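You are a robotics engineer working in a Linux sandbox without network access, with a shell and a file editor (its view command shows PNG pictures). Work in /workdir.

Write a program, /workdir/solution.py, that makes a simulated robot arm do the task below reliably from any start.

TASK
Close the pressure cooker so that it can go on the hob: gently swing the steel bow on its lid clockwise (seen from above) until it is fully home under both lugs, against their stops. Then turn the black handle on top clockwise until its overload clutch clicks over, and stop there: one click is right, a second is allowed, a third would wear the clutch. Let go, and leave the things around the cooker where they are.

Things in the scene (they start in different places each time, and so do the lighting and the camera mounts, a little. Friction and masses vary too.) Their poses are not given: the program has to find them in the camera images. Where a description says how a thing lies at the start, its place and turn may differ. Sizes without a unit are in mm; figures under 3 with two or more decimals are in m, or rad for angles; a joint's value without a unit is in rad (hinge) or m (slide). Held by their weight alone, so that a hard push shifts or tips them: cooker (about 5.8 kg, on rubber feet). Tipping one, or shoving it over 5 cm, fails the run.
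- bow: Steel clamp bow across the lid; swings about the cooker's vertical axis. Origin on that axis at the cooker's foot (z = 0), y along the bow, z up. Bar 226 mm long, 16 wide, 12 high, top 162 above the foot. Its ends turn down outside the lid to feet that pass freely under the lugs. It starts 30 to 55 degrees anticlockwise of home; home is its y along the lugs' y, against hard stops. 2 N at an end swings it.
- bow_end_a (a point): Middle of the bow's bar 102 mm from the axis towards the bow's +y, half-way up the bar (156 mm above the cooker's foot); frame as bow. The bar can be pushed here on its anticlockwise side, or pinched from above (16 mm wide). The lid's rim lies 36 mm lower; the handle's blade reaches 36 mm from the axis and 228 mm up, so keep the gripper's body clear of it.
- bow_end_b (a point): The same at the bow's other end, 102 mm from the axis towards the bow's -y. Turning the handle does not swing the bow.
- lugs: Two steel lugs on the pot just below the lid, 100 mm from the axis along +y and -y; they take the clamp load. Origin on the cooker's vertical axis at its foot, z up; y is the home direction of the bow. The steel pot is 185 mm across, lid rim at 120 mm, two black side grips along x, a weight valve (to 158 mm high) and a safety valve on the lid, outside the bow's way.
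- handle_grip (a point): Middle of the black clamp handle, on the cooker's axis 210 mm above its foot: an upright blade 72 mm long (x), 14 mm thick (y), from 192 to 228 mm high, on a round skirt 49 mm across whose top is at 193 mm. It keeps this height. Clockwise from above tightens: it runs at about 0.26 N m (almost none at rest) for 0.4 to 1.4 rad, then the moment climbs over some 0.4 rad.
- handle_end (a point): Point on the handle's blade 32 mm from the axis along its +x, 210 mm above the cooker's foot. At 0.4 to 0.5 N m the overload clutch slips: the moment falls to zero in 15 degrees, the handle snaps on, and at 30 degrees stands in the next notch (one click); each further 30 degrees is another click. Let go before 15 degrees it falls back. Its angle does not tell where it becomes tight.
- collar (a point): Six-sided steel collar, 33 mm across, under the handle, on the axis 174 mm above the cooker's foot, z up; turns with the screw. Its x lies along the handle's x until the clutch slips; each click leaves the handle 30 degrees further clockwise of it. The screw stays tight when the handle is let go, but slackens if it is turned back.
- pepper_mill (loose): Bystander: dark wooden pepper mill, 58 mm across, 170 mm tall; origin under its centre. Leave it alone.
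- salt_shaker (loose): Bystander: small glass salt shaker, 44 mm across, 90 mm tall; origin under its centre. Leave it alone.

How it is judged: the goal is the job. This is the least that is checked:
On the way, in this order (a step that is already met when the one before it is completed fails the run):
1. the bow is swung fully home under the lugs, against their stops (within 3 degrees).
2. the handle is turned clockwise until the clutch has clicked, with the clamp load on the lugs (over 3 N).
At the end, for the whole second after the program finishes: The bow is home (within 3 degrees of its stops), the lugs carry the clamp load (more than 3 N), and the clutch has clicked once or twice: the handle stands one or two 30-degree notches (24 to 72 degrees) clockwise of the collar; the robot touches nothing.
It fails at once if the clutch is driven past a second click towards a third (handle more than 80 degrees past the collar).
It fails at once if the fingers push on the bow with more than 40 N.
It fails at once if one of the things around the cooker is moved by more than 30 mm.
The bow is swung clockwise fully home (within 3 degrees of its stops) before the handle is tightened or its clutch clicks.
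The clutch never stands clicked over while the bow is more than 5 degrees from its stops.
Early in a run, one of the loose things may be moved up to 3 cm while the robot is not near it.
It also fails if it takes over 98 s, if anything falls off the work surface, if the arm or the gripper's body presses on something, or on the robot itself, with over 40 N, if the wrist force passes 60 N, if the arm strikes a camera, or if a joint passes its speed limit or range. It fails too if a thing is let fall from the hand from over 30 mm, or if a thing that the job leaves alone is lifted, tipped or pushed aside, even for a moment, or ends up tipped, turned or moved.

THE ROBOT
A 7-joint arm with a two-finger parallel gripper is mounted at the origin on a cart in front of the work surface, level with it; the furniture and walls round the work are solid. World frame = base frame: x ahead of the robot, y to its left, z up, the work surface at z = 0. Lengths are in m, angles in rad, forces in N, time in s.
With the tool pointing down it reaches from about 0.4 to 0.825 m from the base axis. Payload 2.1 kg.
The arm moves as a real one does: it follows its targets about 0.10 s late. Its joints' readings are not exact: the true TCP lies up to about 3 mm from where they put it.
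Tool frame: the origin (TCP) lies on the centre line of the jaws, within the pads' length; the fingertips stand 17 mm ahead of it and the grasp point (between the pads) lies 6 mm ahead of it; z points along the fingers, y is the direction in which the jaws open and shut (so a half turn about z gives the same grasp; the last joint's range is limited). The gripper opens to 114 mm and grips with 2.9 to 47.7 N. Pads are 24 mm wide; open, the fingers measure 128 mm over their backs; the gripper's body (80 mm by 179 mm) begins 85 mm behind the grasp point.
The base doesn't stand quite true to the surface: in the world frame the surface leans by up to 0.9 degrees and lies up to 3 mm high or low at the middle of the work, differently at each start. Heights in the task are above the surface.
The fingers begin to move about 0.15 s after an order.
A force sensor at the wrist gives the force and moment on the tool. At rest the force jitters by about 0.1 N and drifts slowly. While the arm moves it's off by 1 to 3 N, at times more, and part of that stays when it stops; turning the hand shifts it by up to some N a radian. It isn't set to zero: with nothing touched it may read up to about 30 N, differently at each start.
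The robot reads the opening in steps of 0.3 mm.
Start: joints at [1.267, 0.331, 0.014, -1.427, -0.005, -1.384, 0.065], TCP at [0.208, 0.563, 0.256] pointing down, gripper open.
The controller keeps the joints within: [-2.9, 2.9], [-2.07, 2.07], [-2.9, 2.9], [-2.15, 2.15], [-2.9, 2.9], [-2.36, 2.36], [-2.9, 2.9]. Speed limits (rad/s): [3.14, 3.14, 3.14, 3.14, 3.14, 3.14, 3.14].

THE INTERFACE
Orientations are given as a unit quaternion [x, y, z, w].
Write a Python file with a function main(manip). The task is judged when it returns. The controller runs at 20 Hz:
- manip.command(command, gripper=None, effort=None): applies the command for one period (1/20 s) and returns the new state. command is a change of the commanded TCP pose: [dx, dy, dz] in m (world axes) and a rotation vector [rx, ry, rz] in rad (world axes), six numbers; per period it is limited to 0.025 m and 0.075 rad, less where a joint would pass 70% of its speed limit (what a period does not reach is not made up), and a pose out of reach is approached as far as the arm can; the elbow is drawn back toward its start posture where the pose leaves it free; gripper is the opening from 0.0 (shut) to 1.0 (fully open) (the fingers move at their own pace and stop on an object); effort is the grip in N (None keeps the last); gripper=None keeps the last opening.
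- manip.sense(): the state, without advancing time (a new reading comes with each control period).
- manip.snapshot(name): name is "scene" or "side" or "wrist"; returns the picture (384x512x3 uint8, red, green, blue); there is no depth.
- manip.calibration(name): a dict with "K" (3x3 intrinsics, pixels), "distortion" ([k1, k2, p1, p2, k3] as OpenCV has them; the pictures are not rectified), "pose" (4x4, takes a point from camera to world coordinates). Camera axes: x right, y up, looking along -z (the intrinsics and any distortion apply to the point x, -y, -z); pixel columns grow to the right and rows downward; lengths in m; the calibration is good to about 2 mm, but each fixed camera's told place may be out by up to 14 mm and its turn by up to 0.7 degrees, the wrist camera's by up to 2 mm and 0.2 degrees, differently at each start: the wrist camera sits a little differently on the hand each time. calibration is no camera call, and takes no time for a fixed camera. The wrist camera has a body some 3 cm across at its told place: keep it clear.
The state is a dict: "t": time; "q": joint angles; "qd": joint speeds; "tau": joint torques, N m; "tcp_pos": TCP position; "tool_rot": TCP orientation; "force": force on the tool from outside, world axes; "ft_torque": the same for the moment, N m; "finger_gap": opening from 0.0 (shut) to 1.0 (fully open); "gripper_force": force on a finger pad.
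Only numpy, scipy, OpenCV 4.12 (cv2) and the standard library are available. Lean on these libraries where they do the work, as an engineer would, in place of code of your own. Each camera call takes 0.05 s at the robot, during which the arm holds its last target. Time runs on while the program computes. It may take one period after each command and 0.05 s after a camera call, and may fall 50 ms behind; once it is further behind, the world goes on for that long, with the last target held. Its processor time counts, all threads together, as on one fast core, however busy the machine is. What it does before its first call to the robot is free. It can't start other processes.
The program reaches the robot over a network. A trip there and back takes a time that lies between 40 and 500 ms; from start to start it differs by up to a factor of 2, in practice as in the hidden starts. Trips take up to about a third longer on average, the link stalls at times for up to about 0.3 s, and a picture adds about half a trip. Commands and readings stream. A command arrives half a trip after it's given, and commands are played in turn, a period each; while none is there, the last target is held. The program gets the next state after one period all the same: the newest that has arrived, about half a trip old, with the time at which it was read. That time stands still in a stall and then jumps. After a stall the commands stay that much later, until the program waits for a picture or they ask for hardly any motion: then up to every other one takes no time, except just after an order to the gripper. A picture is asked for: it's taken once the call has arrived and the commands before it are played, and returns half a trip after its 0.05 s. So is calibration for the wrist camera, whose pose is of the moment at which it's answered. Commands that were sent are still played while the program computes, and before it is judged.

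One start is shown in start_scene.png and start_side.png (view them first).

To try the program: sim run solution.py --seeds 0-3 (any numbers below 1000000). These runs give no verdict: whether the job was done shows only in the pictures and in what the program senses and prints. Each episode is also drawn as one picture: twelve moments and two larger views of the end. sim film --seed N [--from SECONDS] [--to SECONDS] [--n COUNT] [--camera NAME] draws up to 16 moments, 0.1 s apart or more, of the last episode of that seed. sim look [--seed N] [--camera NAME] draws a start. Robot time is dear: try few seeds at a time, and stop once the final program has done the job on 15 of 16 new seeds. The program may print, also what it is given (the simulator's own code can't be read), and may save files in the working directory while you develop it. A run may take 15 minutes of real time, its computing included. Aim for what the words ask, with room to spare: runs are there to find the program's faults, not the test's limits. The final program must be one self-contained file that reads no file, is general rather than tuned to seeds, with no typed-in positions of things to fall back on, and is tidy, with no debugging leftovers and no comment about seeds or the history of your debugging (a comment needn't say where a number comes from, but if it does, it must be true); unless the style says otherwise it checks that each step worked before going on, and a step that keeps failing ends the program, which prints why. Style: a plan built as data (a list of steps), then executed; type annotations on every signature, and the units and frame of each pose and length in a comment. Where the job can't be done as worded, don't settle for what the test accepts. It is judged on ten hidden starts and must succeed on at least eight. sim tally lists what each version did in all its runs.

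View /workdir/start_scene.png

View /workdir/start_side.png

```bash
cd /workdir; ls -la; sim --help; sim run --help; sim look --help; nproc; python -V
```

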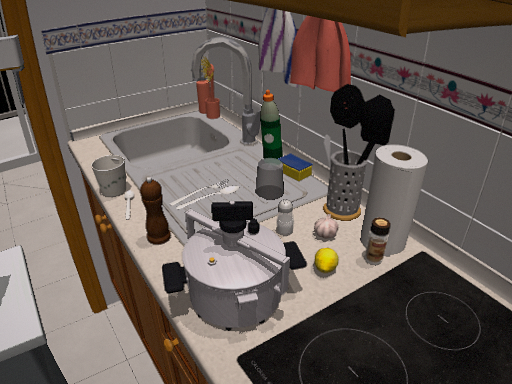

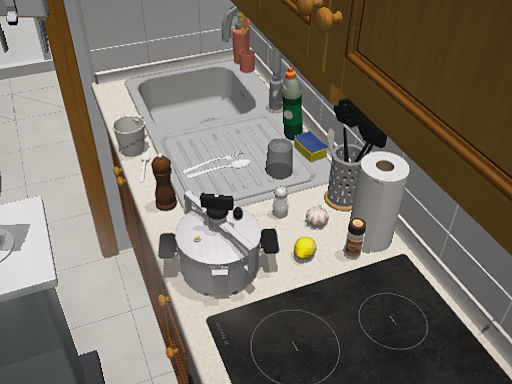

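```text
total 644
drwxr-xr-x  3 agent agent   4096 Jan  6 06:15 .
drwxr-xr-x 23 root  root    4096 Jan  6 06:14 ..
drwxr-xr-x  2 agent agent   4096 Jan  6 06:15 pics
-rw-r--r--  1 agent agent 345864 Jan  1  1970 start_scene.png
-rw-r--r--  1 agent agent 295403 Jan  1  1970 start_side.png
usage: sim [-h] {run,look,film,tally} ...

positional arguments:
  {run,look,film,tally}

options:
  -h, --help            show this help message and exit
usage: sim run [-h] [--seeds SEEDS] [--film] program

positional arguments:
  program

options:
  -h, --help     show this help message and exit
  --seeds SEEDS
  --film
usage: sim look [-h] [--seed SEED] [--camera CAMERA]

options:
  -h, --help       show this help message and exit
  --seed SEED
  --camera CAMERA
4
Python 3.13.15
```

```bash
cd /workdir; mkdir -p dev; cat > dev/p0.py <<'E'
import numpy as np, cv2, pickle,time
np.set_printoptions(precision=4,suppress=True)
def main(m):
    s=m.sense(); print(s)
    out={}
    for n in ("scene","side","wrist"):
        im=m.snapshot(n); c=m.calibration(n); print(n,c, m.sense()['t'])
        out[n]=(im,c)
    out['s']=s
    pickle.dump(out,open('/workdir/dev/p0_%d.pkl'%time.time(),'wb'))
    cv2.imwrite('/workdir/dev/w0.png',out['wrist'][0][...,::-1])
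E
sim run dev/p0.py --seeds 0; for s in 1 2 3 4; do sim look --seed $s; done; ls pics dev
```

```text
seed 0: ran (2.34 s)
  peaks (forces smoothed over 0.04 s; joint_speed as a share of its limit): {'wrist_N': 0.02, 'joint_speed': 0.0}
  printed:
    {'t': 0.0, 'q': array([ 1.2671,  0.3348,  0.0173, -1.4273, -0.    , -1.3803,  0.066 ]), 'qd': array([-0.0011, -0.0005, -0.001 ,  0.0008,  0.0006,  0.0017,  0.0002]), 'tau': array([ -0.0171, -19.3961,  -0.9595,  12.4719,  -0.4334,  -0.0291,
             0.0674]), 'tcp_pos': array([0.2058, 0.565 , 0.2527]), 'tool_rot': array([ 0.8204,  0.5718, -0.002 , -0.002 ]), 'force': array([  4.18  ,   7.8947, -13.2148]), 'ft_torque': array([ 0.1918, -0.2491, -0.0895]), 'gripper_force': 0.0, 'finger_gap': 1.0000176149374669}
    scene {'K': array([[402.6111,   0.    , 251.5806],
           [  0.    , 402.6111, 201.6975],
           [  0.    ,   0.    ,   1.    ]]), 'distortion': array([-0.1388,  0.    ,  0.    ,  0.    ,  0.    ]), 'pose': array([[ 0.8395,  0.3198, -0.4394,  0.25  ],
           [-0.5421,  0.436 , -0.7184, -0.793 ],
           [-0.0382,  0.8412,  0.5393,  0.6011],
           [ 0.    ,  0.    ,  0.    ,  1.    ]])} 0.2
    side {'K': array([[546.1206,   0.    , 247.2394],
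           [  0.    , 546.1206, 189.1173],
           [  0.    ,   0.    ,   1.    ]]), 'distortion': array([0.0245, 0.    , 0.    , 0.    , 0.    ]), 'pose': array([[ 0.916 ,  0.2744, -0.2927,  0.2378],
           [-0.4002,  0.5721, -0.716 , -1.1209],
           [-0.029 ,  0.7729,  0.6338,  0.9708],
           [ 0.    ,  0.    ,  0.    ,  1.    ]])} 0.525
    wrist {'K': array([[339.3947,   0.    , 254.0992],
           [  0.    , 339.3947, 190.8713],
           [  0.    ,   0.    ,   1.    ]]), 'distortion': array([-0.051,  0.   ,  0.   ,  0.   ,  0.   ]), 'pose': array([[ 0.9383,  0.331 ,  0.0999,  0.2373],
           [-0.3457,  0.9029,  0.2555,  0.6399],
           [-0.0057, -0.2742,  0.9616,  0.4147],
           [ 0.    ,  0.    ,  0.    ,  1.    ]])} 0.95
1 run
picture: /workdir/pics/look_1.png
picture: /workdir/pics/look_2.png
picture: /workdir/pics/look_3.png
picture: /workdir/pics/look_4.png
dev:
p0.py
p0_1799216162.pkl
w0.png

pics:
look_1.png
look_2.png
look_3.png
look_4.png
```

View /workdir/dev/w0.png

View /workdir/pics/look_1.png

View /workdir/pics/look_2.png

View /workdir/pics/look_3.png

```bash
cd /workdir; ls pics; python -c "
import cv2
print(cv2.imread('pics/look_1.png').shape)"; pip list 2>/dev/null
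```

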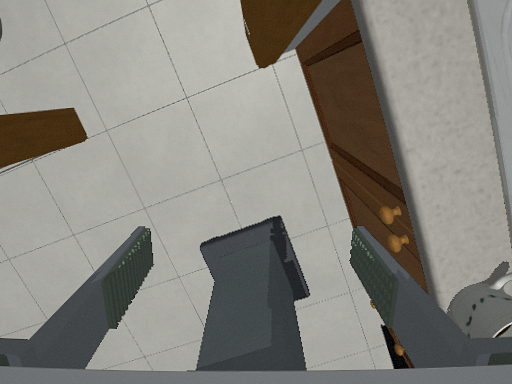

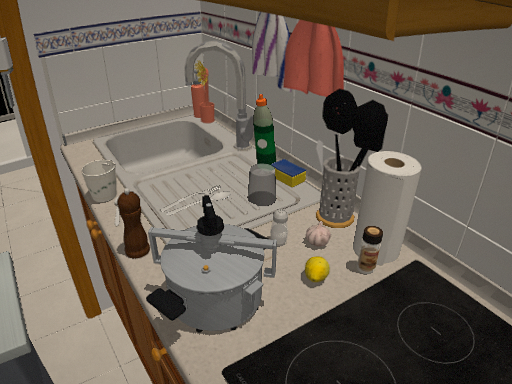

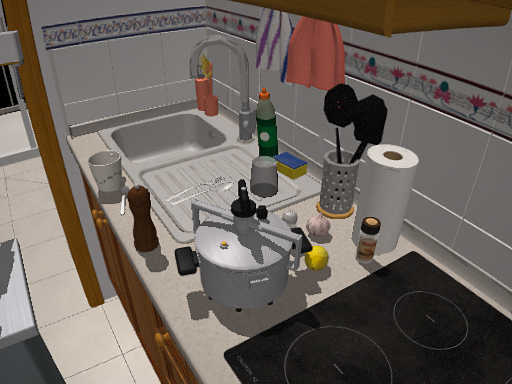

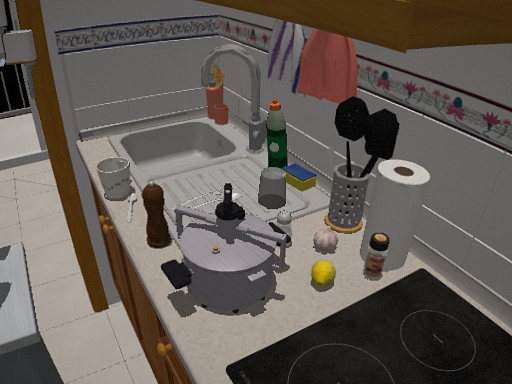

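```text
look_1.png
look_2.png
look_3.png
look_4.png
(384, 512, 3)
```

```bash
cd /workdir; cat > dev/g.py <<'E'
import numpy as np, cv2, pickle,glob
from scipy.spatial.transform import Rotation as R
np.set_printoptions(precision=4,suppress=True)
o=pickle.load(open(glob.glob('dev/p0_*.pkl')[0],'rb'))
for n in('scene','side'):
    cv2.imwrite(f'dev/{n}.png',cv2.resize(o[n][0][...,::-1],None,fx=2.5,fy=2.5,interpolation=cv2.INTER_CUBIC))
s=o['s'];T=np.eye(4);T[:3,:3]=R.from_quat(s['tool_rot']).as_matrix();T[:3,3]=s['tcp_pos']
print(T);print(np.linalg.inv(T)@o['wrist'][1]['pose'])
E
python dev/g.py
```

View /workdir/dev/scene.png

View /workdir/dev/side.png

```text
[[ 0.3461  0.9382 -0.0056  0.2058]
 [ 0.9382 -0.3461  0.0009  0.565 ]
 [-0.0011 -0.0056 -1.      0.2527]
 [ 0.      0.      0.      1.    ]]
[[ 0.0004  0.962   0.2732  0.0809]
 [ 1.     -0.0004 -0.      0.0028]
 [ 0.0001  0.2732 -0.962  -0.1621]
 [ 0.      0.      0.      1.    ]]
```

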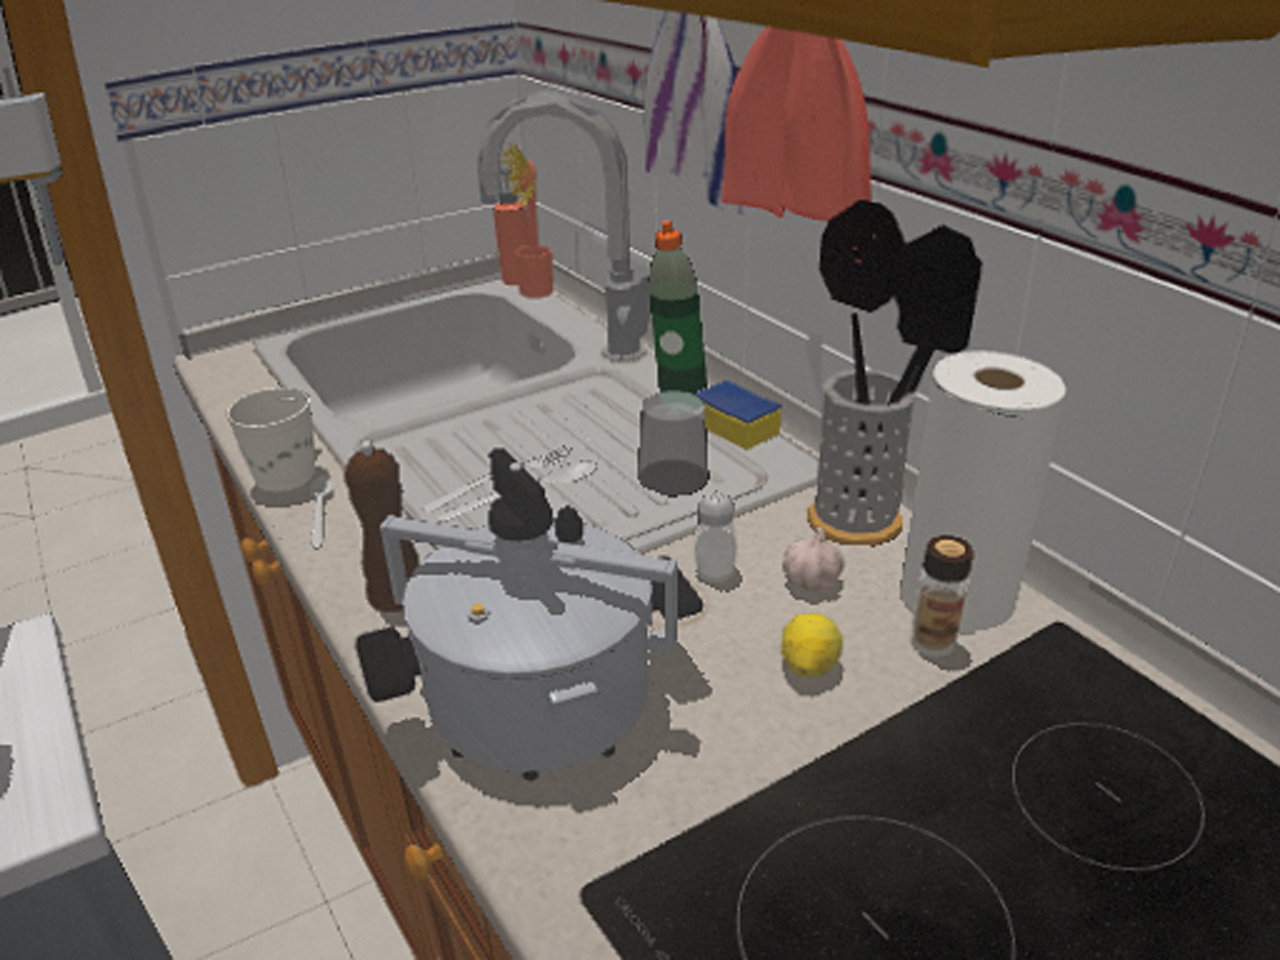

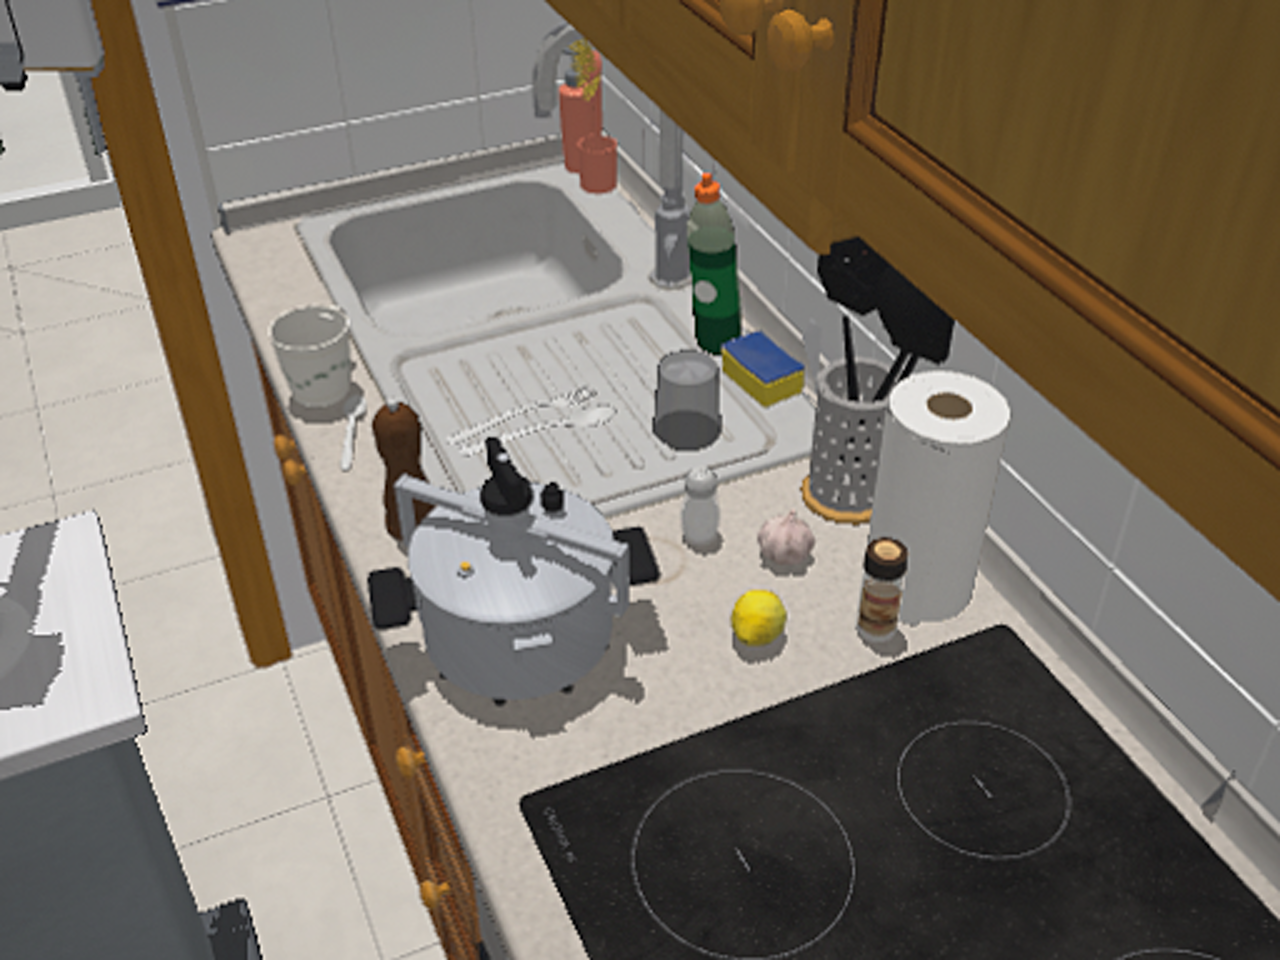

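```bash
cd /workdir; cat >> dev/g.py <<'E'
def ray(n,p):
    c=o[n][1]; u=cv2.undistortPoints(np.array([[[(p[0]+.5)/2.5-.5,(p[1]+.5)/2.5-.5]]]),c['K'],c['distortion'])[0,0]
    d=c['pose'][:3,:3]@[u[0],-u[1],-1]; return c['pose'][:3,3],d/np.linalg.norm(d)
def tri(a,b):
    A=0;B=0
    for p,d in(ray('scene',a),ray('side',b)):
        M=np.eye(3)-np.outer(d,d);A=A+M;B=B+M@p
    return np.linalg.solve(A,B)
def onz(n,p,z):
    c,d=ray(n,p);return c+d*(z-c[2])/d[2]
print('handle',tri((516,467),(504,457)),onz('scene',(516,467),.228),onz('side',(504,457),.228))
print('mill',tri((367,445),(393,407)),onz('scene',(367,445),.17))
print('towel',tri((998,378),(950,405)))
print('edge',onz('scene',(180,360),0),onz('scene',(500,940),0),'wall',onz('scene',(1030,590),0))
print('spatula',tri((865,203),(850,240)))
for z in(.45,.5,.55):print('cup',z,onz('scene',(985,64),z),onz('scene',(620,2),z),onz('side',(550,2),z),onz('side',(1275,595),z))
E
python dev/g.py
```

```text
[[ 0.3461  0.9382 -0.0056  0.2058]
 [ 0.9382 -0.3461  0.0009  0.565 ]
 [-0.0011 -0.0056 -1.      0.2527]
 [ 0.      0.      0.      1.    ]]
[[ 0.0004  0.962   0.2732  0.0809]
 [ 1.     -0.0004 -0.      0.0028]
 [ 0.0001  0.2732 -0.962  -0.1621]
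 [ 0.      0.      0.      1.    ]]
handle [ 0.4847 -0.2685  0.2698] [ 0.5143 -0.2026  0.228 ] [ 0.4993 -0.2175  0.228 ]
mill [ 0.4305 -0.1152  0.2361] [0.4637 0.0065 0.17  ]
towel [ 0.8652 -0.3509  0.256 ]
edge [0.4005 0.7745 0.    ] [ 0.3726 -0.3988  0.    ] wall [ 0.9719 -0.3527  0.    ]
spatula [ 0.8189 -0.2396  0.3757]
cup 0.45 [ 1.067  -0.1397  0.45  ] [1.1327 0.612  0.45  ] [0.723 0.206 0.45 ] [ 0.7513 -0.7761  0.45  ]
cup 0.5 [ 0.7967 -0.3559  0.5   ] [0.8406 0.1471 0.5   ] [0.6764 0.0786 0.5   ] [ 0.702  -0.8092  0.5   ]
cup 0.55 [ 0.5263 -0.572   0.55  ] [ 0.5485 -0.3178  0.55  ] [ 0.6298 -0.0488  0.55  ] [ 0.6527 -0.8423  0.55  ]
```

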